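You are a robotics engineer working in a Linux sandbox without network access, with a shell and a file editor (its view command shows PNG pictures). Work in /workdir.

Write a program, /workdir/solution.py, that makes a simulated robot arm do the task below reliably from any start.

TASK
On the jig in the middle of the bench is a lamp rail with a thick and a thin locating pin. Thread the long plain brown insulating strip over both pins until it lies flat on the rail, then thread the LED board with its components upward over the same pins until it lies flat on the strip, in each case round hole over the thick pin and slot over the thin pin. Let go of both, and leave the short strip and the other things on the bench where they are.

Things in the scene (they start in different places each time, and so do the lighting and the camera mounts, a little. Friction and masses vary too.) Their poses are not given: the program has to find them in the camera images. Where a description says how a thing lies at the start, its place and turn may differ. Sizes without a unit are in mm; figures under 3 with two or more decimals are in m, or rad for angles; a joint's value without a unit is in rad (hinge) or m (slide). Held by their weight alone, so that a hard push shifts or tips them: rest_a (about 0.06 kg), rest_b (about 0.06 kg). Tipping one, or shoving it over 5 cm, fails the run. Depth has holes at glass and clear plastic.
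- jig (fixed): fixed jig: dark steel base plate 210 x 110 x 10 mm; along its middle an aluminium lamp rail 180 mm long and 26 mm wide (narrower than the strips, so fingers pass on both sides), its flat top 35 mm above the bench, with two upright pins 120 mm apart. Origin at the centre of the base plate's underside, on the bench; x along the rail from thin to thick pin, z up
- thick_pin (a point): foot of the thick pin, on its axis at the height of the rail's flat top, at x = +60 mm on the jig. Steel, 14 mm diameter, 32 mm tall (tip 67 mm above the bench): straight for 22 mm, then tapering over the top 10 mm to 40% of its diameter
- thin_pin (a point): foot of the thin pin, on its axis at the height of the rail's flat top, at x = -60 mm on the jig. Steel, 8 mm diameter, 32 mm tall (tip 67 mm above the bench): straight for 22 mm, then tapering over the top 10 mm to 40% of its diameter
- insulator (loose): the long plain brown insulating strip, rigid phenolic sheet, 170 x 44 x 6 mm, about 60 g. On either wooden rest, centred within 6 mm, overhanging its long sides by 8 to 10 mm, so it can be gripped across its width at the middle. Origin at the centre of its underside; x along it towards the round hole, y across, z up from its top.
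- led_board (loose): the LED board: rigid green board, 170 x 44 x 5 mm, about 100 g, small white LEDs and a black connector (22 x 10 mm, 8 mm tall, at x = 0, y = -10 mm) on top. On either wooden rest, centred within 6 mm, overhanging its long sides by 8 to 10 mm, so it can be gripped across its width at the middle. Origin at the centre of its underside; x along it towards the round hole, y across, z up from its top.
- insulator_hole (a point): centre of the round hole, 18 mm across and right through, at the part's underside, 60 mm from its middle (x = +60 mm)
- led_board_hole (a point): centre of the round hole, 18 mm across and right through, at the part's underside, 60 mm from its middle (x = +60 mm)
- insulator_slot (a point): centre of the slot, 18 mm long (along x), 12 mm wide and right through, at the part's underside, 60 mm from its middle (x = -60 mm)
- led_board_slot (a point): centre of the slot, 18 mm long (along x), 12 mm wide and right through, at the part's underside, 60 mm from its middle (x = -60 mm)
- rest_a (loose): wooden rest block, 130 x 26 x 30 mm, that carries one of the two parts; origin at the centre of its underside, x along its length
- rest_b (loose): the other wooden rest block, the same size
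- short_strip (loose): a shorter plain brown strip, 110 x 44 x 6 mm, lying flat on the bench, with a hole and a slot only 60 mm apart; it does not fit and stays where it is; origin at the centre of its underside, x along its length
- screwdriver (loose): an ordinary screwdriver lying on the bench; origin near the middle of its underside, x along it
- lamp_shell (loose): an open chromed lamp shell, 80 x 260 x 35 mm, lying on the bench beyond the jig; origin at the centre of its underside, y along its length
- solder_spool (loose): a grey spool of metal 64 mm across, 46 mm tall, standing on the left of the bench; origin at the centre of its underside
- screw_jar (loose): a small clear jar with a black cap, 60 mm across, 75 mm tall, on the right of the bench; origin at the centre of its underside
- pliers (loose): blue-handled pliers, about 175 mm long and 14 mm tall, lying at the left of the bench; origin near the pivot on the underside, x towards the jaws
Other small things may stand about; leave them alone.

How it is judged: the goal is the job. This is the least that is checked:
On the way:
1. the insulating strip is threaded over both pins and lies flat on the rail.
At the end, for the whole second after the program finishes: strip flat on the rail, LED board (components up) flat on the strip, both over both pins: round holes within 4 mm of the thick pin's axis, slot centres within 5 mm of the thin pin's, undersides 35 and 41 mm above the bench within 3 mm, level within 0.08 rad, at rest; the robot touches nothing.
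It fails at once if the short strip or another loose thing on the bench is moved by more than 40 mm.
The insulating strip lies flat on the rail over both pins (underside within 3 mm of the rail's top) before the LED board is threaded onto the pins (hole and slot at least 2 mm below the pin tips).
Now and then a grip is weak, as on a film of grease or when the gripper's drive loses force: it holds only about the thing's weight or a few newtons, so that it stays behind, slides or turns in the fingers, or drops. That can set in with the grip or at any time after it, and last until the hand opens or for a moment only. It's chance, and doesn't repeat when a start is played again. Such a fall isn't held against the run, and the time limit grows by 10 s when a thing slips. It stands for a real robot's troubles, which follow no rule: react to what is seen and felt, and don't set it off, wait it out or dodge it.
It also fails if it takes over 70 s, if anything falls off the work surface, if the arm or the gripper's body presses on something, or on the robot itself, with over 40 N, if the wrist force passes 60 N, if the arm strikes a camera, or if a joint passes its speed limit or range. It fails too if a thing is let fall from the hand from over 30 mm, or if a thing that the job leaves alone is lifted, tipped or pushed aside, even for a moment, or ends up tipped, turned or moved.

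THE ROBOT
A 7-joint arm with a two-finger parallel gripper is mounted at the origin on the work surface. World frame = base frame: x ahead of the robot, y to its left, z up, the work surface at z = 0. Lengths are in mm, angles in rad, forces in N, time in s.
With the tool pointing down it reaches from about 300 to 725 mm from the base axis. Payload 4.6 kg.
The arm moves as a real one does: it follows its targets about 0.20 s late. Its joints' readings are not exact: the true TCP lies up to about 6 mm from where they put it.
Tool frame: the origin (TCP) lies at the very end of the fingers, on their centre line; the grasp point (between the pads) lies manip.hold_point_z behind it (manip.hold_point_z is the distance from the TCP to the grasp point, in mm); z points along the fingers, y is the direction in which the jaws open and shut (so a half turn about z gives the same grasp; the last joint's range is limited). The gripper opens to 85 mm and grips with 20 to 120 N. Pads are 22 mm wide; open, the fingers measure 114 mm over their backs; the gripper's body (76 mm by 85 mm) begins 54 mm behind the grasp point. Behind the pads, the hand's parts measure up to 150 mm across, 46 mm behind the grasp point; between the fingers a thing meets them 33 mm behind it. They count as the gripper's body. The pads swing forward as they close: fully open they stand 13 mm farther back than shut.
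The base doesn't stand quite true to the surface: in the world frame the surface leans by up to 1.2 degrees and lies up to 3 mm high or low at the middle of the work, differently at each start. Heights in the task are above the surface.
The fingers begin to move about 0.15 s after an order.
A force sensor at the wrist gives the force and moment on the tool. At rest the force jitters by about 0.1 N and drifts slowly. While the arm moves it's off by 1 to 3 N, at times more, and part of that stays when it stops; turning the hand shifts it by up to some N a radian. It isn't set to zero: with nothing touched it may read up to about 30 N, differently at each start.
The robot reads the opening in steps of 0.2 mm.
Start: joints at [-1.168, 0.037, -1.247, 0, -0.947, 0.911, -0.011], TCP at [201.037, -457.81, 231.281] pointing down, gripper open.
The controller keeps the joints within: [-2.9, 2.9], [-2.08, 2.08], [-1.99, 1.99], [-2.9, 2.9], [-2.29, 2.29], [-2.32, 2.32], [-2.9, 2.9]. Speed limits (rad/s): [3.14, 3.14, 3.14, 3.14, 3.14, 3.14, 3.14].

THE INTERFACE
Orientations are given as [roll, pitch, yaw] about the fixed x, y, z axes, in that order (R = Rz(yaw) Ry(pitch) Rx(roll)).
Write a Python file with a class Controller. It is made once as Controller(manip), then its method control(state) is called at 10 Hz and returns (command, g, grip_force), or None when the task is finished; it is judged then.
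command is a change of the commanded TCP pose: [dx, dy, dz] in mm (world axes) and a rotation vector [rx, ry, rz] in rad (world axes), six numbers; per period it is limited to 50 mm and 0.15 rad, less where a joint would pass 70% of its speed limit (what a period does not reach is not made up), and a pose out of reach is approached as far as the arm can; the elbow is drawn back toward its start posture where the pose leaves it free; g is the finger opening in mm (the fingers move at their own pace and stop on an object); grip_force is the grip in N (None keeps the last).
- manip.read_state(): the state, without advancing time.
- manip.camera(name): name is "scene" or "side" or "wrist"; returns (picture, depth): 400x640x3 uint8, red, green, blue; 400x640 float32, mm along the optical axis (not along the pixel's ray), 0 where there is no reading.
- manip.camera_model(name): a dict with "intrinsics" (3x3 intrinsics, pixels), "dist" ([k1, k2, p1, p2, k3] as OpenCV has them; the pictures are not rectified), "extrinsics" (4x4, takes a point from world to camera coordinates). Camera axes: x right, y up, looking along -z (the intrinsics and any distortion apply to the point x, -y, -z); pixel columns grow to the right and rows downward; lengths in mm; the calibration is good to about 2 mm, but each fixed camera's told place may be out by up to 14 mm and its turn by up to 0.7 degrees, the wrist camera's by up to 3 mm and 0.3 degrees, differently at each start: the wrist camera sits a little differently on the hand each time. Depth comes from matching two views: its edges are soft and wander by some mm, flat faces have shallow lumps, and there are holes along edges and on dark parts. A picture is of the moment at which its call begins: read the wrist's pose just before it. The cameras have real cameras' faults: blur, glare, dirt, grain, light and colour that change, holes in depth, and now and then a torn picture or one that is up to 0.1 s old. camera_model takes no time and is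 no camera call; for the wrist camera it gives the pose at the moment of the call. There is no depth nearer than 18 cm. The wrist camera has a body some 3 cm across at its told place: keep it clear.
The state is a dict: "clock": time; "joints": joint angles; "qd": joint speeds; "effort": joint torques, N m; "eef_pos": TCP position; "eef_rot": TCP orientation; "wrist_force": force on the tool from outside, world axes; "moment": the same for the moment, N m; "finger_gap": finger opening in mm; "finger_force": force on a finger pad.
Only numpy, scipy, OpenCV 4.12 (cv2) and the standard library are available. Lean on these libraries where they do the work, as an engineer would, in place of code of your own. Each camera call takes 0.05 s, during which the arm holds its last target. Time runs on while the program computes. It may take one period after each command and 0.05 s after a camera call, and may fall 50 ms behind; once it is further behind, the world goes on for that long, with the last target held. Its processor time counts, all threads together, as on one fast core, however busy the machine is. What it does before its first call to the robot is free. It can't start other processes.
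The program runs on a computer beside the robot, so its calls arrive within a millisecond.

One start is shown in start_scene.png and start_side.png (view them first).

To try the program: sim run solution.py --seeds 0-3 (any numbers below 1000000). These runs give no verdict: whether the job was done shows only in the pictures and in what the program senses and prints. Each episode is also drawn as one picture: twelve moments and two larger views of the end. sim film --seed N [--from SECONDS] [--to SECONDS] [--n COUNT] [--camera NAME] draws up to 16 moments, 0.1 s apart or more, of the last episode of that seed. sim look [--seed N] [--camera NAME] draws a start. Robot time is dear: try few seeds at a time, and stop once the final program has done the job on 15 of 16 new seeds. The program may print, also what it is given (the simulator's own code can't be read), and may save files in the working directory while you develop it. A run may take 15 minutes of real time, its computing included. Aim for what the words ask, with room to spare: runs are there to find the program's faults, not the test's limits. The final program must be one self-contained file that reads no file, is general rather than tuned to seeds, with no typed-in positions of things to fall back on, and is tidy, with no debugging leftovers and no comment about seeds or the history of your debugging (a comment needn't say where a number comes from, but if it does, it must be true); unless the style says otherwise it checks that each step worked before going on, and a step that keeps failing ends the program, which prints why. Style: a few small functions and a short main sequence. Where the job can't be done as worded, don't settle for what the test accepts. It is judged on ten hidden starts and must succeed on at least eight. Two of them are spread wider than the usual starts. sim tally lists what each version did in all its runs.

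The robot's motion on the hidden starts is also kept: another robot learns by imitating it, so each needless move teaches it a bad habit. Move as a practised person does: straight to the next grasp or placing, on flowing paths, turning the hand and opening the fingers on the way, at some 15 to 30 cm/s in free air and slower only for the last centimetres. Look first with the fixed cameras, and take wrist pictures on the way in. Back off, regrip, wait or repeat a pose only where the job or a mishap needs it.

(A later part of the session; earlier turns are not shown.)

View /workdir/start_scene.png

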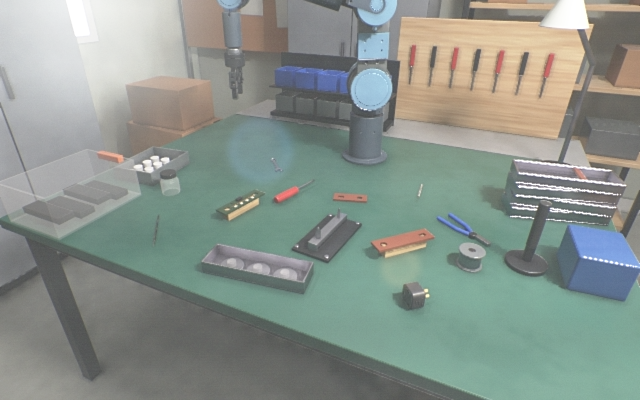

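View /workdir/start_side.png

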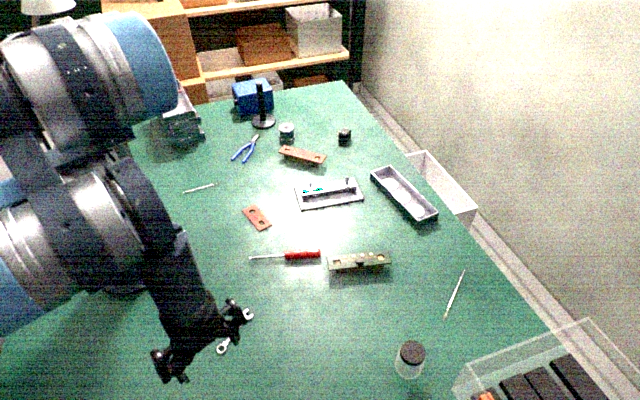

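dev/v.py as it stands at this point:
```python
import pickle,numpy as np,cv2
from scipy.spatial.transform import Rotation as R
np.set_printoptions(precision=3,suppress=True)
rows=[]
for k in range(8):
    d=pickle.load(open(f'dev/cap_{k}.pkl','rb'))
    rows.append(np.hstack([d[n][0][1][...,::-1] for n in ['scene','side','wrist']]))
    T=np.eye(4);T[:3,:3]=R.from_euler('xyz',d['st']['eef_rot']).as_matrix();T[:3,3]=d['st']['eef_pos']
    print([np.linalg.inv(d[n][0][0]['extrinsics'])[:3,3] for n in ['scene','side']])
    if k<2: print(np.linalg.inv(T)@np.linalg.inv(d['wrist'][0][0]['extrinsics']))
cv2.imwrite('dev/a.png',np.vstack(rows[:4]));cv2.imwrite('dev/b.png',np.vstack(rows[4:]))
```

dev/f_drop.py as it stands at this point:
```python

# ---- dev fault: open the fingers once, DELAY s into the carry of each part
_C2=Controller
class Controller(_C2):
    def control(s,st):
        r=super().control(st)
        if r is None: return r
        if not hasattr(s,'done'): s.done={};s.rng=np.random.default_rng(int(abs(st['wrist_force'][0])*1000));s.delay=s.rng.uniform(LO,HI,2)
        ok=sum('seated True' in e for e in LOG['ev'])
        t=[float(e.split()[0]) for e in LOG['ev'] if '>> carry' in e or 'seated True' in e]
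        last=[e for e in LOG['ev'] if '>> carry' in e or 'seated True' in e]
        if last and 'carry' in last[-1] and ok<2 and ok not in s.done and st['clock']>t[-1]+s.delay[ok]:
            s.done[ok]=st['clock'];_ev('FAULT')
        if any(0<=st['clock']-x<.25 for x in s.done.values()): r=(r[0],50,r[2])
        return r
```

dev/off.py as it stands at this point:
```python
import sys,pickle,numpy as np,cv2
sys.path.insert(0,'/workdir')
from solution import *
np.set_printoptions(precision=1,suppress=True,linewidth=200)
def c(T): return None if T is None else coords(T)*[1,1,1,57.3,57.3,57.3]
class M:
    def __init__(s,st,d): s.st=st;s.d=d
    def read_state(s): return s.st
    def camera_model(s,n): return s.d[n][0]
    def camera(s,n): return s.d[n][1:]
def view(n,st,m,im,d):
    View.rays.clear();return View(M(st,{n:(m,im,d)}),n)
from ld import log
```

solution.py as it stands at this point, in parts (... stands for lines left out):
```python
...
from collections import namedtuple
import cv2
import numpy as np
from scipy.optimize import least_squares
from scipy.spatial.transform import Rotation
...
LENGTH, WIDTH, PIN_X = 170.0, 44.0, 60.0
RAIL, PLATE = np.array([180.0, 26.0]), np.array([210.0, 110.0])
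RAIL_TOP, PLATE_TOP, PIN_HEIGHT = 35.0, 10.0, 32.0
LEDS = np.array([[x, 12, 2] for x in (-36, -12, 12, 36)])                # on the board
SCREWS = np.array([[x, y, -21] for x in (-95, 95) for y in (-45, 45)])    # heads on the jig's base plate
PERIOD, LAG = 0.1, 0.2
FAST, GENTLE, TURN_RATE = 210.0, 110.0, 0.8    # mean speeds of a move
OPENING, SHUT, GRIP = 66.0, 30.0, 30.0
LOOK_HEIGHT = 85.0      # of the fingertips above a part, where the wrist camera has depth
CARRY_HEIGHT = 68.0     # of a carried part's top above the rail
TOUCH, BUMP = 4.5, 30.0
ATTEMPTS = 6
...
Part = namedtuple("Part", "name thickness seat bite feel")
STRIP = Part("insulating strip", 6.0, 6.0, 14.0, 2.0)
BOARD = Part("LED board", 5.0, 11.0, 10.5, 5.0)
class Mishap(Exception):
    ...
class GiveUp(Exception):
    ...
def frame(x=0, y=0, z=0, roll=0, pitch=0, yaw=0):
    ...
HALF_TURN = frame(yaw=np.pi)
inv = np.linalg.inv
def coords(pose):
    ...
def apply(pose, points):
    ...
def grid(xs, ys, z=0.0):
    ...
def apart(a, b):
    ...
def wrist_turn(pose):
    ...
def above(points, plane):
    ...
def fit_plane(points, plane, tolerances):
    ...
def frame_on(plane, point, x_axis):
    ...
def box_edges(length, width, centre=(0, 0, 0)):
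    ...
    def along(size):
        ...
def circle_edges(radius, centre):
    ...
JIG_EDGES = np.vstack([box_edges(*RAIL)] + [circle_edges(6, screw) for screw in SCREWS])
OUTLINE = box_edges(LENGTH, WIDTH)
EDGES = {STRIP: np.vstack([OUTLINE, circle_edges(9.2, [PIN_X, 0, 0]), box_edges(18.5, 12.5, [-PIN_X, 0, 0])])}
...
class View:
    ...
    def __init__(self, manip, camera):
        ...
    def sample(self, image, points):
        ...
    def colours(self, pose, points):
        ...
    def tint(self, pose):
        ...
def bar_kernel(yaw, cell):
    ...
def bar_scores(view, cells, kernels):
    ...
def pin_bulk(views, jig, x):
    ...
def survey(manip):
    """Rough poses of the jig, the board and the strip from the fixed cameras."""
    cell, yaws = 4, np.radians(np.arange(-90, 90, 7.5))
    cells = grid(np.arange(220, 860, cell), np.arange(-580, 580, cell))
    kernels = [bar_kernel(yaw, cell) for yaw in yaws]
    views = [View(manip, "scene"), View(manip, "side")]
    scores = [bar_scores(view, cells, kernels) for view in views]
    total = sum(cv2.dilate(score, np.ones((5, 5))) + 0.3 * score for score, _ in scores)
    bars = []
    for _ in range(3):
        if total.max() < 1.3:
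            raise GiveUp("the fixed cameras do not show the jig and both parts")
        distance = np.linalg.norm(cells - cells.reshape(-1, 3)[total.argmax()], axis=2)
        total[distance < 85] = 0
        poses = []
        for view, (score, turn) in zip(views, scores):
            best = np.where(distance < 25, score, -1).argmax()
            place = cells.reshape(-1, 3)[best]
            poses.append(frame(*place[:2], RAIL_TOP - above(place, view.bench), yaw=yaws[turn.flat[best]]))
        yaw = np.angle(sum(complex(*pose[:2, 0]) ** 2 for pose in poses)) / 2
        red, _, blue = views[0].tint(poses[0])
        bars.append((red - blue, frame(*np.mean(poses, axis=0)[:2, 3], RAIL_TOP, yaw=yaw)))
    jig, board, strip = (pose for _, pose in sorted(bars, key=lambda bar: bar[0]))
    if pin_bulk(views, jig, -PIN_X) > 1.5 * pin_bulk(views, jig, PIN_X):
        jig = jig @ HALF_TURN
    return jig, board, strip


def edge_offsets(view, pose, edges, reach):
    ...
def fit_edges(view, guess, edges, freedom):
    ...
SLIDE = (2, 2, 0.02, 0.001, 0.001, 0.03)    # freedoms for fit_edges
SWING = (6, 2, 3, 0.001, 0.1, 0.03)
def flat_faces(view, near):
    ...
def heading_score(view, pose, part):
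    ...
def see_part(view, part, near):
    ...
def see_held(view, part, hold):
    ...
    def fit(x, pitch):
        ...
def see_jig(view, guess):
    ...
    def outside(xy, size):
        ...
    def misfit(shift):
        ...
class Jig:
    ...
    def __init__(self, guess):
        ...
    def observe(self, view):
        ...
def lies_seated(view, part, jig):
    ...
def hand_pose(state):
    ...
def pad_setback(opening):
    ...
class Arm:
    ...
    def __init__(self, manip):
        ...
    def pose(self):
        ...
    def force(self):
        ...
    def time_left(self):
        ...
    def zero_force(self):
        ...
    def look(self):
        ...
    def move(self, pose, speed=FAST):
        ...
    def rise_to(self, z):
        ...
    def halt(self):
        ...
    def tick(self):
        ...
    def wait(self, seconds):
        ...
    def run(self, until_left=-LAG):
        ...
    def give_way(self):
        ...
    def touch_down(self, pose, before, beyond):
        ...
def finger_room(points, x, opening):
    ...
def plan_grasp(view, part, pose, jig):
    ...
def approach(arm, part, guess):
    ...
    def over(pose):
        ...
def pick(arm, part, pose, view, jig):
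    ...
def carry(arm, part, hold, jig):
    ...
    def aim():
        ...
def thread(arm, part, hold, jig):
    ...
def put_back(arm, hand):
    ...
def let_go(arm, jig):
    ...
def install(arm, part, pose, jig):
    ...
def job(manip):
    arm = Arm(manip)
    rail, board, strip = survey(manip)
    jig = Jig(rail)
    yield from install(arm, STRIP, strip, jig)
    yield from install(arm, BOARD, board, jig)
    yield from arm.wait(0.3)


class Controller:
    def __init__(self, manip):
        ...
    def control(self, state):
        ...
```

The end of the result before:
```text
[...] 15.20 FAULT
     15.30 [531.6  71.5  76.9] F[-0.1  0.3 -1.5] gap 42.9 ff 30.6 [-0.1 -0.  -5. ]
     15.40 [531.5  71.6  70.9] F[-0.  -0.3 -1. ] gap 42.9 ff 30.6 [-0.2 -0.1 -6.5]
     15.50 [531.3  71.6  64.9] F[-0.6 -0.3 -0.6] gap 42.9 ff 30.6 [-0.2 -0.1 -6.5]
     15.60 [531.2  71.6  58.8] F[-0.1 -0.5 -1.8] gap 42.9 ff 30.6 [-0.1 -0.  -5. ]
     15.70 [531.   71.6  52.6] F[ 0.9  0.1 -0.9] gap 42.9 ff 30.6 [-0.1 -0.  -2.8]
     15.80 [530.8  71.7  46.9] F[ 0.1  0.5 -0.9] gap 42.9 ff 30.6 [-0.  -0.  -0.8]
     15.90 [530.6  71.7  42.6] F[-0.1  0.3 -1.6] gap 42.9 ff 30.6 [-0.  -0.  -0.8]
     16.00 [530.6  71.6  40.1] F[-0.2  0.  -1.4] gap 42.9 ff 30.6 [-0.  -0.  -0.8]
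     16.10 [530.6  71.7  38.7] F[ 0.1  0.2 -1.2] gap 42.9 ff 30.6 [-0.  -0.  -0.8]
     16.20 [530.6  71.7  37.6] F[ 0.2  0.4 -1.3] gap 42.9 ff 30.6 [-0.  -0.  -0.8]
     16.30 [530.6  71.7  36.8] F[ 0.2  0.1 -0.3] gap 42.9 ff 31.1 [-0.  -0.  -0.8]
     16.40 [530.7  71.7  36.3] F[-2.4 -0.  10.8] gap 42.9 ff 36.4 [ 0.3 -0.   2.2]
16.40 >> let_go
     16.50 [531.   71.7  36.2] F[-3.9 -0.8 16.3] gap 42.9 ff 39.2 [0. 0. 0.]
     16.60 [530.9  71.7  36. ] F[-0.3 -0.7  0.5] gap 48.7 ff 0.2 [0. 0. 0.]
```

```bash
cd /workdir; python3 - <<'E'
s=open('solution.py').read()
def rep(a,b):
    global s
    assert s.count(a)==1,a
    s=s.replace(a,b)
rep('''from the fixed cameras."""''','''from the fixed cameras, or None."""''')
rep('''        if total.max() < 1.3:
            raise GiveUp("the fixed cameras do not show the jig and both parts")''','''        if total.max() < 1.5:
            return None''')
rep('''    jig, board, strip = (pose for _, pose in sorted(bars, key=lambda bar: bar[0]))
''','''    *others, strip = sorted(bars, key=lambda bar: bar[0])    # the strip is the reddest
    middle = np.median([pose[1, 3] for _, pose in bars])     # the jig is grey and stands between the parts
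    others.sort(key=lambda bar: bar[0] + abs(bar[1][1, 3] - middle) / 5000)
    jig, board, strip = (pose for _, pose in others + [strip])
''')
rep('''    rail, board, strip = survey(manip)
''','''    places = survey(manip) or survey(manip) or survey(manip)
    if places is None:
        raise GiveUp("the fixed cameras do not show the jig and both parts")
    rail, board, strip = places
''')
open('solution.py','w').write(s)
E
cd dev; python3 - <<'E'
from off import *
for k in range(24):
    d=pickle.load(open(f'cap_{k}.pkl','rb'));View.rays.clear()
    S=[survey(M(d['st'],{n:d[n][i] for n in ['scene','side']})) for i in (0,1)]
    print(k,*[c(T)[[0,1,5]] for T in S[0]],round(max(apart(a,b) for a,b in zip(*S))))
E
cat ../solution.py
```

```text
0 [556.  -96.  -33.8] [618.  240.  -67.5] [ 480.  -332.    11.3] 5
1 [604.   -8.    7.5] [500.  250.    7.5] [ 502. -212.  -30.] 11
2 [482. -86. -30.] [562. 362. -30.] [ 588.  -286.    -7.5] 9
3 [590.   0. -30.] [500.  234.   18.8] [ 568. -200.  -30.] 2
4 [470. 124.  30.] [596.  258.   -7.5] [ 460.  -240.   -18.8] 4
5 [654.   64.  -11.3] [ 582.  -242.   -26.3] [446. 370. -30.] 8
6 [674.   20.   -7.5] [ 568.  -368.    22.5] [574. 270. -15.] 6
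7 [646.   20.  -18.8] [516.  336.  -11.3] [ 512.  -314.     7.5] 5
8 [528. -94. -30.] [ 496.  -378.    -7.5] [438.  254.  -48.8] 6
9 [592.   24.  -26.3] [594.  258.   -7.5] [ 628.  -158.    52.5] 6
10 [556.  -42.   18.8] [ 518.  -384.   -22.5] [574.  316.  -22.5] 6
11 [602.   14.   22.5] [ 356.  -352.   -41.3] [468.  366.   22.5] 10
12 [608.   20.  -18.8] [452. 282.  45.] [ 564.  -210.   -52.5] 3
13 [646.  -52.  -22.5] [498.  334.   26.3] [ 490. -144.    0.] 5
14 [610.  106.   22.5] [ 588.  -202.   -41.3] [426. 222.   0.] 9
15 [636. 110. -30.] [ 498.  -318.     7.5] [492.  344.   -7.5] 9
16 [572.  20. -15.] [500.  208.   22.5] [ 548. -184.   45.] 3
17 [ 600.  -150.    -7.5] [ 448.  -372.   -22.5] [578.  234.    7.5] 2
18 [612.  64. -30.] [ 500.  -242.    22.5] [536.  252.   -7.5] 4
19 [486. -64. -30.] [ 408.  -356.   -37.5] [486.  292.    7.5] 4
20 [534.  70. -30.] [ 516. -170.    0.] [580.  208.  -37.5] 3
21 [560. -40.   0.] [ 636. -186.    0.] [450.  208.   41.3] 2
22 [650. -38.  30.] [596.  268.  -18.8] [ 444. -268.   30.] 3
23 [594.   20.  -22.5] [466.  278.    7.5] [ 456.  -256.   -26.3] 5
"""Thread the insulating strip, then the LED board, over the two pins of the jig.

The fixed cameras give rough places. Wrist pictures taken on the way in give the exact poses of
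the part, of the part in the hand and of the jig. Wrist force ends each downward move.

Poses are 4x4 matrices with z up; units are mm, rad, N and s. A part's frame is at the centre of
its top face, x towards the round hole. The jig's is at the centre of the rail's top, x towards
the thick pin. The hand's is the tool frame turned over about x.
"""
from collections import namedtuple

import cv2
import numpy as np
from scipy.optimize import least_squares
from scipy.spatial.transform import Rotation

cv2.setNumThreads(1)

LENGTH, WIDTH, PIN_X = 170.0, 44.0, 60.0
RAIL, PLATE = np.array([180.0, 26.0]), np.array([210.0, 110.0])
RAIL_TOP, PLATE_TOP, PIN_HEIGHT = 35.0, 10.0, 32.0
LEDS = np.array([[x, 12, 2] for x in (-36, -12, 12, 36)])                # on the board
SCREWS = np.array([[x, y, -21] for x in (-95, 95) for y in (-45, 45)])    # heads on the jig's base plate

PERIOD, LAG = 0.1, 0.2
FAST, GENTLE, TURN_RATE = 210.0, 110.0, 0.8    # mean speeds of a move
OPENING, SHUT, GRIP = 66.0, 30.0, 30.0
LOOK_HEIGHT = 85.0      # of the fingertips above a part, where the wrist camera has depth
CARRY_HEIGHT = 68.0     # of a carried part's top above the rail
TOUCH, BUMP = 4.5, 30.0
ATTEMPTS = 6

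# seat: height of the part's top above the rail; bite: how far below its top the TCP goes;
# feel: how far above its seat it slows down (the fingertips may meet the strip under the board)
Part = namedtuple("Part", "name thickness seat bite feel")
STRIP = Part("insulating strip", 6.0, 6.0, 14.0, 2.0)
BOARD = Part("LED board", 5.0, 11.0, 10.5, 5.0)


class Mishap(Exception):
    """A step did not work and may be tried again."""


class GiveUp(Exception):
    """The job cannot go on."""


# ---------------------------------------------------------------- geometry

def frame(x=0, y=0, z=0, roll=0, pitch=0, yaw=0):
    pose = np.eye(4)
    pose[:3, :3] = Rotation.from_euler("xyz", [roll, pitch, yaw]).as_matrix()
    pose[:3, 3] = x, y, z
    return pose


HALF_TURN = frame(yaw=np.pi)
inv = np.linalg.inv


def coords(pose):
    return np.r_[pose[:3, 3], Rotation.from_matrix(pose[:3, :3]).as_euler("xyz")]


def apply(pose, points):
    return points @ pose[:3, :3].T + pose[:3, 3]


def grid(xs, ys, z=0.0):
    x, y = np.meshgrid(xs, ys, indexing="ij")
    return np.dstack([x, y, np.full(x.shape, z)])


def apart(a, b):
    """How far two poses disagree at the pins or holes."""
    ends = grid([-PIN_X, PIN_X], [0])
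    return np.linalg.norm(apply(a, ends) - apply(b, ends), axis=2).max()


def wrist_turn(pose):
    """The hand's yaw from the outward direction, which is about the last joint's angle."""
    return np.angle(complex(*pose[:2, 0]) / complex(*pose[:2, 3]))


def above(points, plane):
    return points[..., 2] - points[..., :2] @ plane[:2] - plane[2]


def fit_plane(points, plane, tolerances):
    """Refit z = ax + by + c to the points within each tolerance in turn."""
    for tolerance in tolerances:
        near = points[abs(above(points, plane)) < tolerance]
        if len(near) > 20:
            plane = np.linalg.lstsq(np.c_[near[:, :2], np.ones(len(near))], near[:, 2], rcond=None)[0]
    return plane


def frame_on(plane, point, x_axis):
    z = np.r_[-plane[:2], 1] / np.hypot(1, np.hypot(*plane[:2]))
    y = np.cross(z, x_axis)
    y /= np.linalg.norm(y)
    return np.vstack([np.c_[np.cross(y, z), y, z, point - [0, 0, above(point, plane)]], [0, 0, 0, 1]])


def box_edges(length, width, centre=(0, 0, 0)):
    """Rows of [point, outward normal] around a rectangle."""
    def along(size):
        return np.linspace(3 - size / 2, size / 2 - 3, int(np.clip(size / 4, 2, 24)))
    rows = [[t, s * width / 2, 0, 0, s, 0] for s in (-1, 1) for t in along(length)]
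    rows += [[s * length / 2, t, 0, s, 0, 0] for s in (-1, 1) for t in along(width)]
    return np.array(rows) + [*centre, 0, 0, 0]


def circle_edges(radius, centre):
    turn = np.arange(16) * np.pi / 8
    normals = np.c_[np.cos(turn), np.sin(turn), np.zeros(16)]
    return np.c_[centre + radius * normals, normals]


JIG_EDGES = np.vstack([box_edges(*RAIL)] + [circle_edges(6, screw) for screw in SCREWS])
OUTLINE = box_edges(LENGTH, WIDTH)
EDGES = {STRIP: np.vstack([OUTLINE, circle_edges(9.2, [PIN_X, 0, 0]), box_edges(18.5, 12.5, [-PIN_X, 0, 0])])}
EDGES[BOARD] = np.vstack([EDGES[STRIP]] + [box_edges(9, 9, led) for led in LEDS])


# ---------------------------------------------------------------- seeing

class View:
    """One picture, with its depth as world points and as heights above the bench."""
    rays = {}

    def __init__(self, manip, camera):
        model = manip.camera_model(camera)
        self.hand = hand_pose(manip.read_state())
        picture, depth = manip.camera(camera)
        self.lens, self.extrinsics = (model["intrinsics"], model["dist"]), model["extrinsics"]
        if camera not in self.rays:
            pixels = np.dstack(np.meshgrid(np.arange(0.0, 640, 2), np.arange(0.0, 400, 2)))
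            rays = cv2.undistortPoints(pixels.reshape(-1, 1, 2), *self.lens).reshape(200, 320, 2)
            self.rays[camera] = np.dstack([rays * [1, -1], -np.ones((200, 320))])
        depth = cv2.medianBlur(depth, 3)[::2, ::2]
        self.eye = inv(self.extrinsics)[:3, 3]
        self.points = apply(inv(self.extrinsics), self.rays[camera] * depth[..., None])
        low = self.points[(depth > 0) & (abs(self.points[..., 2]) < 35)][::13]
        level = np.percentile(low[:, 2], 35) if len(low) else 0.0
        self.bench = fit_plane(low, np.array([0, 0, level]), (14, 9, 6, 4, 3, 2, 2))
        self.height = np.where(depth > 0, above(self.points, self.bench), np.nan).astype(np.float32)
        self.light = cv2.GaussianBlur((cv2.medianBlur(picture, 3) + np.float32(1)) ** 2, (0, 0), 0.9)

    def sample(self, image, points):
        """The image's values at a 2-D array of world points, NaN outside the picture."""
        K, (k1, k2, p1, p2, k3) = self.lens
        seen = apply(self.extrinsics, points)
        x, y = -seen[..., 0] / seen[..., 2], seen[..., 1] / seen[..., 2]
        r2 = np.minimum(x * x + y * y, 1.5)
        gain = 1 + r2 * (k1 + r2 * (k2 + r2 * k3))
        u = K[0, 0] * (x * gain + 2 * p1 * x * y + p2 * (r2 + 2 * x * x)) + K[0, 2]
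        v = K[1, 1] * (y * gain + 2 * p2 * x * y + p1 * (r2 + 2 * y * y)) + K[1, 2]
        pixels = (np.dstack([u, v]) * image.shape[1] / 640).astype(np.float32)
        return cv2.remap(image, pixels, None, cv2.INTER_LINEAR, borderValue=(np.nan,) * 3)

    def colours(self, pose, points):
        return np.sqrt(self.sample(self.light, apply(pose, points)))

    def tint(self, pose):
        """Shares of red, green and blue in the middle of a bar."""
        colour = np.nansum(self.colours(pose, grid(np.arange(-70, 71, 4), np.arange(-12, 13, 4))), (0, 1))
        return colour / (colour.sum() + 1e-6)


def bar_kernel(yaw, cell):
    steps = np.arange(-120, 121, cell)
    along, across = abs(apply(frame(yaw=-yaw), grid(steps, steps))).transpose(2, 0, 1)[:2]
    core = (along < 82) & (across < 18)
    ring = (along < 108) & (across < 52) & ((along > 92) | (across > 30))
    return (core / core.sum() - 1.5 * ring / ring.sum()).astype(np.float32)


def bar_scores(view, cells, kernels):
    """Best score and kernel per cell for a free-standing bar at about the rail's height."""
    height = view.sample(view.height, cells + [0, 0, RAIL_TOP] - above(cells, view.bench)[..., None] * [0, 0, 1])
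    known = cv2.blur(np.isfinite(height).astype(np.float32), (3, 3))
    raised = cv2.blur(np.nan_to_num(np.clip(height / 14 - 1, 0, 1)), (3, 3)) / np.maximum(known, 0.1)
    scores = np.array([cv2.filter2D(raised, -1, k, borderType=cv2.BORDER_CONSTANT) for k in kernels])
    return scores.max(0), scores.argmax(0)


def pin_bulk(views, jig, x):
    """How much stands above the rail around this place on it."""
    foot = apply(jig, np.array([x, 0, 0]))
    heights = [view.height[np.linalg.norm(view.points[..., :2] - foot[:2], axis=2) < 30] for view in views]
    return np.nansum(np.maximum(np.concatenate(heights) - RAIL_TOP - 3, 0))


def survey(manip):
    """Rough poses of the jig, the board and the strip from the fixed cameras, or None."""
    cell, yaws = 4, np.radians(np.arange(-90, 90, 7.5))
    cells = grid(np.arange(220, 860, cell), np.arange(-580, 580, cell))
    kernels = [bar_kernel(yaw, cell) for yaw in yaws]
    views = [View(manip, "scene"), View(manip, "side")]
    scores = [bar_scores(view, cells, kernels) for view in views]
    total = sum(cv2.dilate(score, np.ones((5, 5))) + 0.3 * score for score, _ in scores)
    bars = []
    for _ in range(3):
        if total.max() < 1.5:
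            return None
        distance = np.linalg.norm(cells - cells.reshape(-1, 3)[total.argmax()], axis=2)
        total[distance < 85] = 0
        poses = []
        for view, (score, turn) in zip(views, scores):
            best = np.where(distance < 25, score, -1).argmax()
            place = cells.reshape(-1, 3)[best]
            poses.append(frame(*place[:2], RAIL_TOP - above(place, view.bench), yaw=yaws[turn.flat[best]]))
        yaw = np.angle(sum(complex(*pose[:2, 0]) ** 2 for pose in poses)) / 2
        red, _, blue = views[0].tint(poses[0])
        bars.append((red - blue, frame(*np.mean(poses, axis=0)[:2, 3], RAIL_TOP, yaw=yaw)))
    *others, strip = sorted(bars, key=lambda bar: bar[0])    # the strip is the reddest
    middle = np.median([pose[1, 3] for _, pose in bars])     # the jig is grey and stands between the parts
    others.sort(key=lambda bar: bar[0] + abs(bar[1][1, 3] - middle) / 5000)
    jig, board, strip = (pose for _, pose in others + [strip])
    if pin_bulk(views, jig, -PIN_X) > 1.5 * pin_bulk(views, jig, PIN_X):
        jig = jig @ HALF_TURN
    return jig, board, strip


def edge_offsets(view, pose, edges, reach):
    """Distance from each model edge to the nearby colour edge, its trust, and whether it is in the picture."""
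    steps = np.arange(-reach - 0.5, reach + 0.6, 0.25)
    points, normals = edges[:, None, :3], edges[:, None, 3:]
    across, along = points + normals * steps[:, None], np.cross(normals, [0, 0, 1])
    profile = sum(view.sample(view.light, apply(pose, across + along * t)) for t in (-1.5, 0, 1.5))
    profile /= profile.mean((1, 2), keepdims=True)
    inside = np.isfinite(profile).all((1, 2))
    slope, steps = np.nan_to_num(np.linalg.norm(profile[:, 4:] - profile[:, :-4], axis=2)), steps[2:-2]
    peak = (slope * np.exp(-0.5 * (steps / reach) ** 2)).argmax(1)
    weight = slope ** 4 * (abs(steps - steps[peak, None]) <= 0.75) + 1e-12
    return weight @ steps / weight.sum(1), np.clip(slope.max(1) / 0.2, 0, 1) ** 2, inside


def fit_edges(view, guess, edges, freedom):
    """Move a pose onto the picture's edges; also how well each then matches (NaN: out of the picture)."""
    shift, stiffness = np.zeros(6), np.array(freedom, float) ** -2
    points, normals = edges[:, :3], edges[:, 3:]
    for reach in (4.0, 2.0, 1.5):
        pose = guess @ frame(*shift)
        offset, trust, inside = edge_offsets(view, pose, edges, reach)
        sight = np.cross(np.cross(normals, [0, 0, 1]), points - apply(inv(pose), view.eye))
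        sight /= (sight * normals).sum(1, keepdims=True)
        jacobian, weight = np.c_[sight, np.cross(points, sight)], trust
        for scale in (2.0, 1.5, 1.2, 1.2):
            step = np.linalg.solve(jacobian.T * weight @ jacobian + np.diag(stiffness),
                                   jacobian.T * weight @ offset - shift * stiffness)
            miss = offset - jacobian @ step
            weight = trust / (1 + (miss / scale) ** 2) ** 2
        shift += step
    return guess @ frame(*shift), np.where(inside, trust * (abs(miss) < 1.1), np.nan)


SLIDE = (2, 2, 0.02, 0.001, 0.001, 0.03)    # freedoms for fit_edges
SWING = (6, 2, 3, 0.001, 0.1, 0.03)


def flat_faces(view, near):
    """Yield the poses of flat faces of a part's size that stand clear of the bench."""
    points = view.points
    pool = (view.height > 3) & (np.linalg.norm(points[..., :2] - near[:2, 3], axis=2) < 220)
    todo = pool.copy()
    for _ in range(10):
        room = cv2.distanceTransform(np.pad(todo, 1).astype(np.uint8), cv2.DIST_L2, 3)[1:-1, 1:-1]
        v, u = np.unravel_index(room.argmax(), room.shape)
        if room[v, u] < 5:
            return
        patch = np.s_[v - 4:v + 5, u - 4:u + 5]
        plane = fit_plane(points[patch][todo[patch]], np.array([0, 0, points[v, u, 2]]), (15, 2))
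        for _ in range(3):
            face = (pool & (abs(above(points, plane)) < 2.2)).astype(np.uint8)
            face = cv2.morphologyEx(face, cv2.MORPH_OPEN, np.ones((3, 3)))
            face[patch] = todo[patch]
            labels = cv2.connectedComponents(face)[1]
            face = labels == labels[v, u]
            plane = fit_plane(points[face][::2], plane, (2, 1))
        todo &= ~face
        pose = frame_on(plane, points[v, u], [1, 0, 0])
        centre, (a, b), angle = cv2.minAreaRect(apply(inv(pose), points[face])[:, :2].astype(np.float32))
        if abs(max(a, b) - LENGTH) < 10 and abs(min(a, b) - WIDTH) < 8:
            yield pose @ frame(*centre, yaw=np.radians(angle + 90 * (a < b)))


def heading_score(view, pose, part):
    """Large if the pose's x points to the round hole: by the LEDs, or by the hole's width."""
< truncated lines 315-342 >
...ew.hand) @ pose

    score, pose = fit(0, 0)
    if score < 0.6:    # it may have slid or swung between the pads
        score, pose = max((fit(x, 0.12 * step) for x in range(-18, 19, 9) for step in range(-4, 5)),
                          key=lambda found: found[0])
    return pose if score > 0.35 else None


def see_jig(view, guess):
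    """The jig's pose from the heights of rail and base plate and the edges in sight, or None."""
    def outside(xy, size):
        return (abs(xy) - size / 2).max(-1)

    def misfit(shift):
        undo = inv(frame(*shift[:2], yaw=shift[2]))
        on_rail, on_plate, on_bench = (apply(undo, group)[:, :2] for group in (rail, plate, bench))
        return np.maximum(2 + np.r_[outside(on_rail, RAIL), outside(on_plate, PLATE), -outside(on_bench, PLATE)], 0)

    pose = frame_on(view.bench + [0, 0, RAIL_TOP], guess[:3, 3], guess[:3, 0])
    local, height = apply(inv(pose), view.points[::2, ::2]), view.height[::2, ::2]
    rail, plate, bench = (local[(abs(height - level) < 2) & (outside(local[..., :2], size) < 25)]
                          for level, size in ((RAIL_TOP, RAIL), (PLATE_TOP, PLATE), (0, PLATE)))
    if len(plate) < 600:
        return None
    shift = least_squares(misfit, np.zeros(3), x_scale=[1, 1, 0.01], loss="cauchy", f_scale=3, max_nfev=12).x
    pose = pose @ frame(*shift[:2], yaw=shift[2])
    sides = JIG_EDGES[:, None, :3] + JIG_EDGES[:, None, 3:] * np.array([[-4], [6]])
    edges = JIG_EDGES[(view.sample(view.height, apply(pose, sides)) < RAIL_TOP + sides[..., 2] + 4).all(1)]
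    if len(edges) < 20:
        return None
    pose, match = fit_edges(view, pose, edges, SLIDE)
    return pose if np.nansum(match) > 0.4 * len(match) else None


class Jig:
    """The jig's pose, averaged over the recent sightings that agree; those from right above count most."""

    def __init__(self, guess):
        self.pose, self.known, self.sightings = guess, False, []

    def observe(self, view):
        seen = see_jig(view, self.pose)
        if seen is None:
            return
        aside = np.hypot(*(seen - view.hand)[:2, 3])
        self.sightings = [(seen, 1 / (1 + (aside / 40) ** 2))] + self.sightings[:4]
        groups = [[s for s in self.sightings if apart(s[0], pose) < 2.5] for pose, _ in self.sightings]
        poses, weights = zip(*max(groups, key=len))
        self.pose = seen @ frame(*np.average([coords(inv(seen) @ p) for p in poses], 0, weights))
        self.known = len(poses) > 1


def lies_seated(view, part, jig):
    """Whether the part's whole top is at its height on the jig, as it can be only over both pins."""
    top = grid(np.r_[-78, -44:45:8, 78], [-16, -5, 5, 16], part.seat)
    error = view.sample(view.height, apply(jig, top)) - RAIL_TOP - part.seat
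    error = error[np.isfinite(error)]
    return len(error) > 20 and abs(np.median(error)) < 2.2 and np.mean(abs(error) < 4) > 0.85


# ---------------------------------------------------------------- moving

def hand_pose(state):
    return frame(*state["eef_pos"], *state["eef_rot"]) @ frame(roll=np.pi)


def pad_setback(opening):
    """How far behind the TCP the fingertips stand at this opening."""
    return 13 * (opening / 85) ** 2.5


class Arm:
    """Sums smooth strokes into one flowing path. Methods that take time are generators."""

    def __init__(self, manip):
        self.manip, self.state = manip, manip.read_state()
        self.sent = coords(self.pose)
        self.goal, self.strokes = self.sent.copy(), []
        self.opening, self.holding = OPENING, False
        self.jaw_centre = 0.0    # y at which the wrist camera sees a gripped part
        self.zero_force()

    @property
    def pose(self):
        return hand_pose(self.state)

    @property
    def force(self):
        return self.state["wrist_force"] - self.bias

    @property
    def time_left(self):
        return max([end for _, end, _ in self.strokes], default=0) - self.state["clock"]

    def zero_force(self):
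        self.bias, self.moment_bias = self.state["wrist_force"], self.state["moment"]

    def look(self):
        return View(self.manip, "wrist")

    def move(self, pose, speed=FAST):
        """Add a stroke from the present goal to this pose, on top of those under way."""
        goal = coords(pose)
        goal[5] = np.arctan2(goal[1], goal[0]) + wrist_turn(pose)
        change, now = goal - self.goal, self.manip.read_state()["clock"]
        distance = np.linalg.norm(change[:3])
        duration = max(distance / speed, np.sqrt(distance / 130), np.linalg.norm(change[3:]) / TURN_RATE, 0.3)
        self.goal = goal
        self.strokes.append((now, now + duration, change))

    def rise_to(self, z):
        self.move(frame(*self.goal[:2], max(z, self.goal[2]), *self.goal[3:]))

    def halt(self):
        """Drop all strokes and stay where the hand is now."""
        self.goal, self.strokes = np.r_[self.pose[:3, 3], self.sent[3:]], []

    def tick(self):
        due = self.manip.read_state()["clock"] + PERIOD
        target = self.goal.copy()
        for start, end, change in self.strokes:
            u = min((due - start) / (end - start), 1)
            target -= change * (1 - u * u * (3 - 2 * u))
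        step = target - self.sent
        step /= max(1, np.linalg.norm(step[:3]) / 45, np.linalg.norm(step[3:]) / 0.14)
        turn = Rotation.from_euler("xyz", self.sent[3:] + step[3:]) * Rotation.from_euler("xyz", self.sent[3:]).inv()
        self.sent = self.sent + step
        self.state = yield np.r_[step[:3], turn.as_rotvec()], self.opening, GRIP
        if self.holding and self.state["finger_gap"] < WIDTH - 4:
            self.holding, self.strokes = False, []
            self.goal = np.r_[self.sent[:2], max(self.sent[2], self.pose[2, 3]), self.sent[3:]]
            raise Mishap("it slipped out of the fingers")

    def wait(self, seconds):
        for _ in range(round(seconds / PERIOD)):
            yield from self.tick()

    def run(self, until_left=-LAG):
        """Go on until the strokes have this long left; by default, until the hand has arrived."""
        while self.time_left > until_left:
            yield from self.tick()
            if np.linalg.norm(self.force) > BUMP:
                self.halt()
                raise Mishap("the hand met something on the way")

    def give_way(self):
        """Drift and turn a little with a sideways push, so that the pins can guide a part."""
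        push = np.linalg.norm(self.force[:2])
        if push > TOUCH:
            lever = 1000 * (self.state["moment"] - self.moment_bias)[2] / push
            self.goal[:2] += 0.4 * self.force[:2] / push
            self.goal[5] += 0.4 * np.clip(lever / PIN_X, -1, 1) / PIN_X

    def touch_down(self, pose, before, beyond):
        """Lower to just before the pose, then creep on until something is felt; whether it was."""
        self.zero_force()
        self.move(pose @ frame(z=before), 45.0)
        for _ in range(60):
            yield from self.tick()
            if self.force[2] > TOUCH + np.linalg.norm(self.force[:2]) / 2 or np.linalg.norm(self.force) > BUMP:
                self.halt()
                return True
            self.give_way()
            if self.time_left < 0.15 and apply(inv(pose), self.goal[:3])[2] > -beyond:
                self.goal[:3] -= 0.8 * pose[:3, 2]
            if apply(inv(pose), self.pose[:3, 3])[2] < 1.2 - beyond:
                break
        return False


# ---------------------------------------------------------------- the job

def finger_room(points, x, opening):
    """How far below a part's top the fingertips can go, given points around it in its frame."""
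    aside = abs(points[:, 1])
    near = (abs(points[:, 0] - x) < 14) & (aside > WIDTH / 2 + 5) & (aside < opening / 2 + 36)
    finger = np.interp(aside[near] - opening / 2, [10, 11, 15, 34], [0, 14, 18, 50])    # flares upward
    room = np.sort(finger - points[near, 2])
    return room[8] if len(room) > 100 else 0.0


def plan_grasp(view, part, pose, jig):
    """The most central grasp with room for the fingers: its pose, the opening and that room."""
    points = apply(inv(pose), view.points[np.isfinite(view.height)])
    points = points[(abs(points[:, :2]) < [100, 70]).all(1)]
    options = [(finger_room(points, x, opening), x, opening)
               for x in range(-80, 81, 10) for opening in (OPENING, 56, 50)]
    room, x, opening = max(options, key=lambda o: min(o[0], part.bite + 1) - abs(o[1]) / 12 + o[2] / 20)
    if room < 2.5:
        raise GiveUp(f"there is no room for the fingers beside the {part.name}")
    grasp = min(frame(x), frame(x) @ HALF_TURN,
                key=lambda g: max(abs(wrist_turn(pose @ g)), abs(wrist_turn(jig @ g))))
    return pose @ grasp, opening, room


def approach(arm, part, guess):
    """Fly over the part, looking on the way in, until two pictures agree; its pose and the picture."""
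    def over(pose):
        x, y, z, _, _, yaw = coords(pose if pose[:3, 0] @ guess[:3, 0] > 0 else pose @ HALF_TURN)
        return frame(x, y, z + LOOK_HEIGHT, yaw=yaw)

    arm.move(over(guess))
    yield from arm.run(0.3)
    last, misses = None, 0
    for _ in range(14):
        view = arm.look()
        pose = see_part(view, part, guess)
        if pose is None:
            misses += 1
            if misses in (3, 6):
                arm.move(frame(*arm.goal) @ frame(x=-15, z=60))
                yield from arm.run(0.2)
        elif last is not None and apart(pose, last) < 2 and np.hypot(*(pose - view.hand)[:2, 3]) < 40:
            return pose, view
        else:
            last = pose
            arm.move(over(pose))
        yield from arm.wait(0.2)
    raise GiveUp(f"the {part.name} is not in sight, or does not lie face up")


def pick(arm, part, pose, view, jig):
    """Grip the part across its width; its pose in the hand."""
    hand, arm.opening, room = plan_grasp(view, part, pose, jig.pose)
    hand = hand @ frame(y=-arm.jaw_centre)
    if apart(hand @ frame(z=LOOK_HEIGHT), frame(*arm.sent)) > 20:
        arm.move(hand @ frame(z=60))
        yield from arm.run(0.1)
    if room > 9:
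        arm.move(hand @ frame(z=-min(part.bite, room - 1)), GENTLE)
        yield from arm.run(-0.1)
    else:
        arm.opening = min(arm.opening, 56)
        arm.move(hand @ frame(z=8), GENTLE)
        yield from arm.run(0)
        yield from arm.touch_down(hand @ frame(z=-room - pad_setback(arm.opening)), 5, 5)
        arm.move(frame(*arm.goal) @ frame(z=1 + pad_setback(arm.opening) - pad_setback(WIDTH)))
        yield from arm.wait(0.4)
    arm.opening = SHUT
    for _ in range(10):
        gap = arm.state["finger_gap"]
        yield from arm.tick()
        if abs(gap - WIDTH) < 3 and abs(gap - arm.state["finger_gap"]) < 0.5:
            arm.holding = True
            hold = see_held(arm.look(), part, inv(arm.pose) @ pose)
            if hold is None:
                return inv(arm.pose) @ pose
            arm.jaw_centre = np.clip(hold[1, 3], -4, 4)
            return hold
    raise Mishap("the fingers did not close on it")


def carry(arm, part, hold, jig):
    """Bring the part over the pins, looking at it and the jig on the way; its pose in the hand."""
    def aim():
        arm.move(jig.pose @ frame(z=CARRY_HEIGHT) @ inv(hold))

    arm.rise_to(jig.pose[2, 3] + CARRY_HEIGHT - hold[2, 3])
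    yield from arm.run(0.3)
    aim()
    yield from arm.run(0.3 if jig.known else 0.8)
    for _ in range(12):
        view = arm.look()
        jig.observe(view)
        held = see_held(view, part, hold)
        steady = held is not None and apart(held, hold) < 1.5
        hold = hold if held is None else held
        aim()
        if steady and jig.known and apart(frame(*arm.goal), frame(*arm.sent)) < 12:
            return hold
        yield from arm.wait(0.2)
    raise Mishap("the part in the hand and the jig are not seen steadily")


def thread(arm, part, hold, jig):
    """Lower the part over the pins until it rests, with a last look on the way down."""
    arm.move(jig.pose @ frame(z=PIN_HEIGHT + part.thickness + 6) @ inv(hold), GENTLE)
    yield from arm.wait(0.3)
    view = arm.look()
    jig.observe(view)
    held = see_held(view, part, hold)
    if held is None or apart(held, hold) > 3:
        raise Mishap("it moved in the fingers")
    seat = jig.pose @ frame(z=part.seat) @ inv(held)
    yield from arm.touch_down(seat, part.feel, 4)
    if arm.pose[2, 3] > seat[2, 3] + 10:
        raise Mishap("it caught on the pins")


def put_back(arm, hand):
    """Set a badly held part down where it was taken."""
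    arm.rise_to(hand[2, 3] + CARRY_HEIGHT)
    yield from arm.run(0.2)
    arm.move(frame(z=CARRY_HEIGHT) @ hand)
    yield from arm.run(0.2)
    yield from arm.touch_down(hand, 10, 4)


def let_go(arm, jig):
    """Open the fingers and rise clear of the pins; a picture of what is left below."""
    arm.holding, arm.opening = False, OPENING
    yield from arm.wait(0.3)
    arm.rise_to(jig.pose[2, 3] + LOOK_HEIGHT)
    while arm.time_left > 0.05:
        yield from arm.tick()
    return arm.look()


def install(arm, part, pose, jig):
    """Take the part from about this pose and seat it on the jig, starting over after a mishap."""
    for attempt in range(ATTEMPTS):
        try:
            if not arm.holding:
                pose, view = yield from approach(arm, part, pose)
                if attempt and lies_seated(view, part, jig.pose):
                    return
                hold = yield from pick(arm, part, pose, view, jig)
                taken, gripped_in = arm.pose, attempt
            if attempt < gripped_in + 2:
                hold = yield from carry(arm, part, hold, jig)
                yield from thread(arm, part, hold, jig)
            else:
                yield from put_back(arm, taken)
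        except Mishap as mishap:
            print(f"{part.name}: {mishap}")
            if arm.holding:
                continue
        pose = frame(*arm.pose[:2, 3], RAIL_TOP, yaw=arm.goal[5])
        view = yield from let_go(arm, jig)
        jig.observe(view)
        if lies_seated(view, part, jig.pose):
            return
    raise GiveUp(f"the {part.name} is not on the pins after {ATTEMPTS} attempts")


def job(manip):
    arm = Arm(manip)
    places = survey(manip) or survey(manip) or survey(manip)
    if places is None:
        raise GiveUp("the fixed cameras do not show the jig and both parts")
    rail, board, strip = places
    jig = Jig(rail)
    yield from install(arm, STRIP, strip, jig)
    yield from install(arm, BOARD, board, jig)
    yield from arm.wait(0.3)


class Controller:
    def __init__(self, manip):
        self.steps, self.started = job(manip), False

    def control(self, state):
        try:
            command = self.steps.send(state if self.started else None)
        except StopIteration:
            return None
        except GiveUp as reason:
            print(f"Stopped: {reason}")
            return None
        self.started = True
        return command
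```

```bash
cd /workdir; python3 - <<'E'
s=open('solution.py').read()
def rep(a,b):
    global s
    assert s.count(a)==1,a
    s=s.replace(a,b)
a=s.index('class View:');b=s.index('    def colours(')
s=s[:a]+'''class View:
    """One rectified picture, with its depth (at half size) as world points and heights above the bench."""

    def __init__(self, manip, camera):
        model = manip.camera_model(camera)
        self.hand = hand_pose(manip.read_state())
        picture, depth = manip.camera(camera)
        K, world_to_camera = model["intrinsics"], np.diag([1, -1, -1]) @ model["extrinsics"][:3]
        self.projection = np.vstack([K @ world_to_camera, [0, 0, 0, 1]])
        self.eye = inv(model["extrinsics"])[:3, 3]

        maps = cv2.initUndistortRectifyMap(K, model["dist"], None, K, (640, 400), cv2.CV_32FC1)
        picture = cv2.remap(cv2.medianBlur(picture, 3).astype(np.float32), *maps, cv2.INTER_LINEAR)
        depth = cv2.remap(cv2.medianBlur(depth, 3), *maps, cv2.INTER_NEAREST)[::2, ::2]
        self.light = cv2.GaussianBlur((picture + 1) ** 2, (0, 0), 0.8)    # roughly linear in brightness

        pixels = grid(np.arange(0, 640, 2), np.arange(0, 400, 2), 1.0).transpose(1, 0, 2)
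        self.points = apply(inv(self.projection), pixels * depth[..., None])
        low = self.points[(depth > 0) & (abs(self.points[..., 2]) < 35)][::13]
        level = np.percentile(low[:, 2], 35) if len(low) else 0.0
        self.bench = fit_plane(low, np.array([0, 0, level]), (14, 9, 6, 4, 3, 2, 2))
        self.height = np.where(depth > 0, above(self.points, self.bench), np.nan).astype(np.float32)

    def sample(self, image, points):
        """The image's values at a 2-D array of world points, NaN outside the picture."""
        seen = apply(self.projection, points)
        pixels = seen[..., :2] / seen[..., 2:] * image.shape[1] / 640
        return cv2.remap(image, pixels.astype(np.float32), None, cv2.INTER_LINEAR, borderValue=(np.nan,) * 3)

'''+s[b:]
a=s.index('def survey(');b=s.index('def edge_offsets')
s=s[:a]+'''def find_bars(views):
    """Up to three bars that both fixed cameras show: (redness in the first, rough pose)."""
    cell, yaws = 4, np.radians(np.arange(-90, 90, 7.5))
    cells = grid(np.arange(220, 860, cell), np.arange(-580, 580, cell))
    kernels = [bar_kernel(yaw, cell) for yaw in yaws]
    scores = [bar_scores(view, cells, kernels) for view in views]
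    total = sum(cv2.dilate(score, np.ones((5, 5))) + 0.3 * score for score, _ in scores)
    bars = []
    while len(bars) < 3 and total.max() > 1.5:
        distance = np.linalg.norm(cells - cells.reshape(-1, 3)[total.argmax()], axis=2)
        total[distance < 85] = 0
        poses = []
        for view, (score, turn) in zip(views, scores):
            best = np.where(distance < 25, score, -1).argmax()
            place = cells.reshape(-1, 3)[best]
            poses.append(frame(*place[:2], RAIL_TOP - above(place, view.bench), yaw=yaws[turn.flat[best]]))
        yaw = np.angle(sum(complex(*pose[:2, 0]) ** 2 for pose in poses)) / 2
        red, _, blue = views[0].tint(poses[0])
        bars.append((red - blue, frame(*np.mean(poses, axis=0)[:2, 3], RAIL_TOP, yaw=yaw)))
    return bars


def survey(manip):
    """Rough poses of the jig, the board and the strip from the fixed cameras."""
    for _ in range(ATTEMPTS):
        views = [View(manip, "scene"), View(manip, "side")]
        bars = find_bars(views)
        if len(bars) == 3:
            break
    else:
        raise GiveUp("the fixed cameras do not show the jig and both parts")
    *others, strip = sorted(bars, key=lambda bar: bar[0])    # the strip is the reddest
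    middle = np.median([pose[1, 3] for _, pose in bars])     # the jig is grey and stands between the parts
    others.sort(key=lambda bar: bar[0] + abs(bar[1][1, 3] - middle) / 5000)
    jig, board, strip = (pose for _, pose in others + [strip])
    if pin_bulk(views, jig, -PIN_X) > 1.5 * pin_bulk(views, jig, PIN_X):
        jig = jig @ HALF_TURN
    return jig, board, strip


'''+s[b:]
rep('''    places = survey(manip) or survey(manip) or survey(manip)
    if places is None:
        raise GiveUp("the fixed cameras do not show the jig and both parts")
    rail, board, strip = places
''','''    rail, board, strip = survey(manip)
''')
rep("until something is felt; whether it was.","until something is felt or it is well past.")
rep('''                return True
            self.give_way''','''                return
            self.give_way''')
rep('''                break
        return False
''','''                return
''')
rep('''        if self.holding and self.state["finger_gap"] < WIDTH - 4:
''','''        self.empty_ticks = self.empty_ticks + 1 if self.holding and self.state["finger_force"] < 0.05 else 0
        if self.holding and (self.state["finger_gap"] < WIDTH - 4 or self.empty_ticks > 3):
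''')
rep("self.opening, self.holding = OPENING, False","self.opening, self.holding, self.empty_ticks = OPENING, False, 0")
rep("Wrist force ends each downward move.","Wrist force tells when a part has come to rest.")
rep('''SLIDE = (2, 2, 0.02, 0.001, 0.001, 0.03)    # freedoms for fit_edges
SWING = (6, 2, 3, 0.001, 0.1, 0.03)


''','')
rep('''ATTEMPTS = 6
''','''ATTEMPTS = 6

# how far fit_edges may expect to move a pose in x, y, z, roll, pitch and yaw
SLIDE = (2, 2, 0.02, 0.001, 0.001, 0.03)
SWING = (6, 2, 3, 0.001, 0.1, 0.03)
''')
rep("TOUCH, BUMP = 4.5, 30.0","TOUCH, BUMP = 4.5, 30.0    # wrist force of an expected contact, and of a collision")
rep('''    else:
        arm.opening = min(''','''    else:    # it lies low: feel for the surface, then leave room for the pads to swing forward
        arm.opening = min(''')
rep('''            if attempt < gripped_in + 2:''','''            if attempt < gripped_in + 2:    # two tries with each grip''')
open('solution.py','w').write(s)
E
cd dev; sed -i 's/View.rays.clear();//' off.py; python3 - <<'E'
from off import *
for k in range(0,24,5):
    d=pickle.load(open(f'cap_{k}.pkl','rb'));print(k,*[c(T)[[0,1,5]] for T in survey(M(d['st'],{n:d[n][0] for n in ['scene','side']}))])
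H={STRIP:[],BOARD:[]};D=[];miss=0
for k in range(26):
    L=log(k)
    for e in L['ev']:
        if 'see_part [' in e:
            t=float(e.split()[0]);P=frame(*(np.array(eval(e[e.index('['):e.rindex(']')+1]))/[1,1,1,57.3,57.3,57.3]))
            v=view(*max((x for x in L['views'] if x[1]['clock']<t-.04),key=lambda x:x[1]['clock']));part=BOARD if any('seated True' in x and float(x.split()[0])<t for x in L['ev']) else STRIP
            Q=see_part(v,part,P)
            if Q is None: miss+=1;continue
            D.append(apart(P,Q));r,g,_=v.tint(Q);H[part].append((heading_score(v,Q,part),heading_score(v,Q@HALF_TURN,part),r/g))
np.set_printoptions(precision=2)
print(len(D),miss,np.percentile(D,[50,95,100]))
for p,h in H.items(): h=np.array(h);print(p.name,h.min(0),h.max(0),(h[:,0]/h[:,1]).min())
E
cd ..; sim run solution.py --seeds 100-103
```

```text
0 [556. -96. -30.] [618.  240.  -67.5] [ 480.  -332.    11.3]
5 [654.   66.  -11.3] [ 580.  -240.   -26.3] [446. 368. -30.]
10 [556.  -42.   18.8] [ 518.  -384.   -22.5] [572.  316.  -22.5]
15 [636. 110. -30.] [ 498.  -318.     7.5] [492.  342.   -7.5]
20 [534.  70. -30.] [ 516. -170.    0.] [580.  208.  -37.5]
208 2 [0.13 0.59 5.03]
insulating strip [0.18 0.01 1.28] [0.67 0.17 1.79] 2.3033502
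LED board [1.5  0.89 0.88] [3.38 1.07 1.1 ] 1.4916372
seed 100: ran (20.25 s, 0.1 s of it while the program computed)
  peaks (forces smoothed over 0.04 s; joint_speed as a share of its limit): {'wrist_N': 21.46, 'joint_speed': 0.25}
seed 101: ran (17.69 s, 0.09 s of it while the program computed)
  peaks (forces smoothed over 0.04 s; joint_speed as a share of its limit): {'wrist_N': 19.28, 'joint_speed': 0.19}
seed 102: ran (19.82 s, 0.38 s of it while the program computed)
  peaks (forces smoothed over 0.04 s; joint_speed as a share of its limit): {'wrist_N': 18.3, 'joint_speed': 0.51}
seed 103: ran (20.89 s, 0.09 s of it while the program computed)
  peaks (forces smoothed over 0.04 s; joint_speed as a share of its limit): {'wrist_N': 18.16, 'joint_speed': 0.29}
seed 100 drawn, picture: /workdir/pics/film_60_100.png
seed 101 drawn, picture: /workdir/pics/film_60_101.png
seed 102 drawn, picture: /workdir/pics/film_60_102.png
seed 103 drawn, picture: /workdir/pics/film_60_103.png
4 run
```

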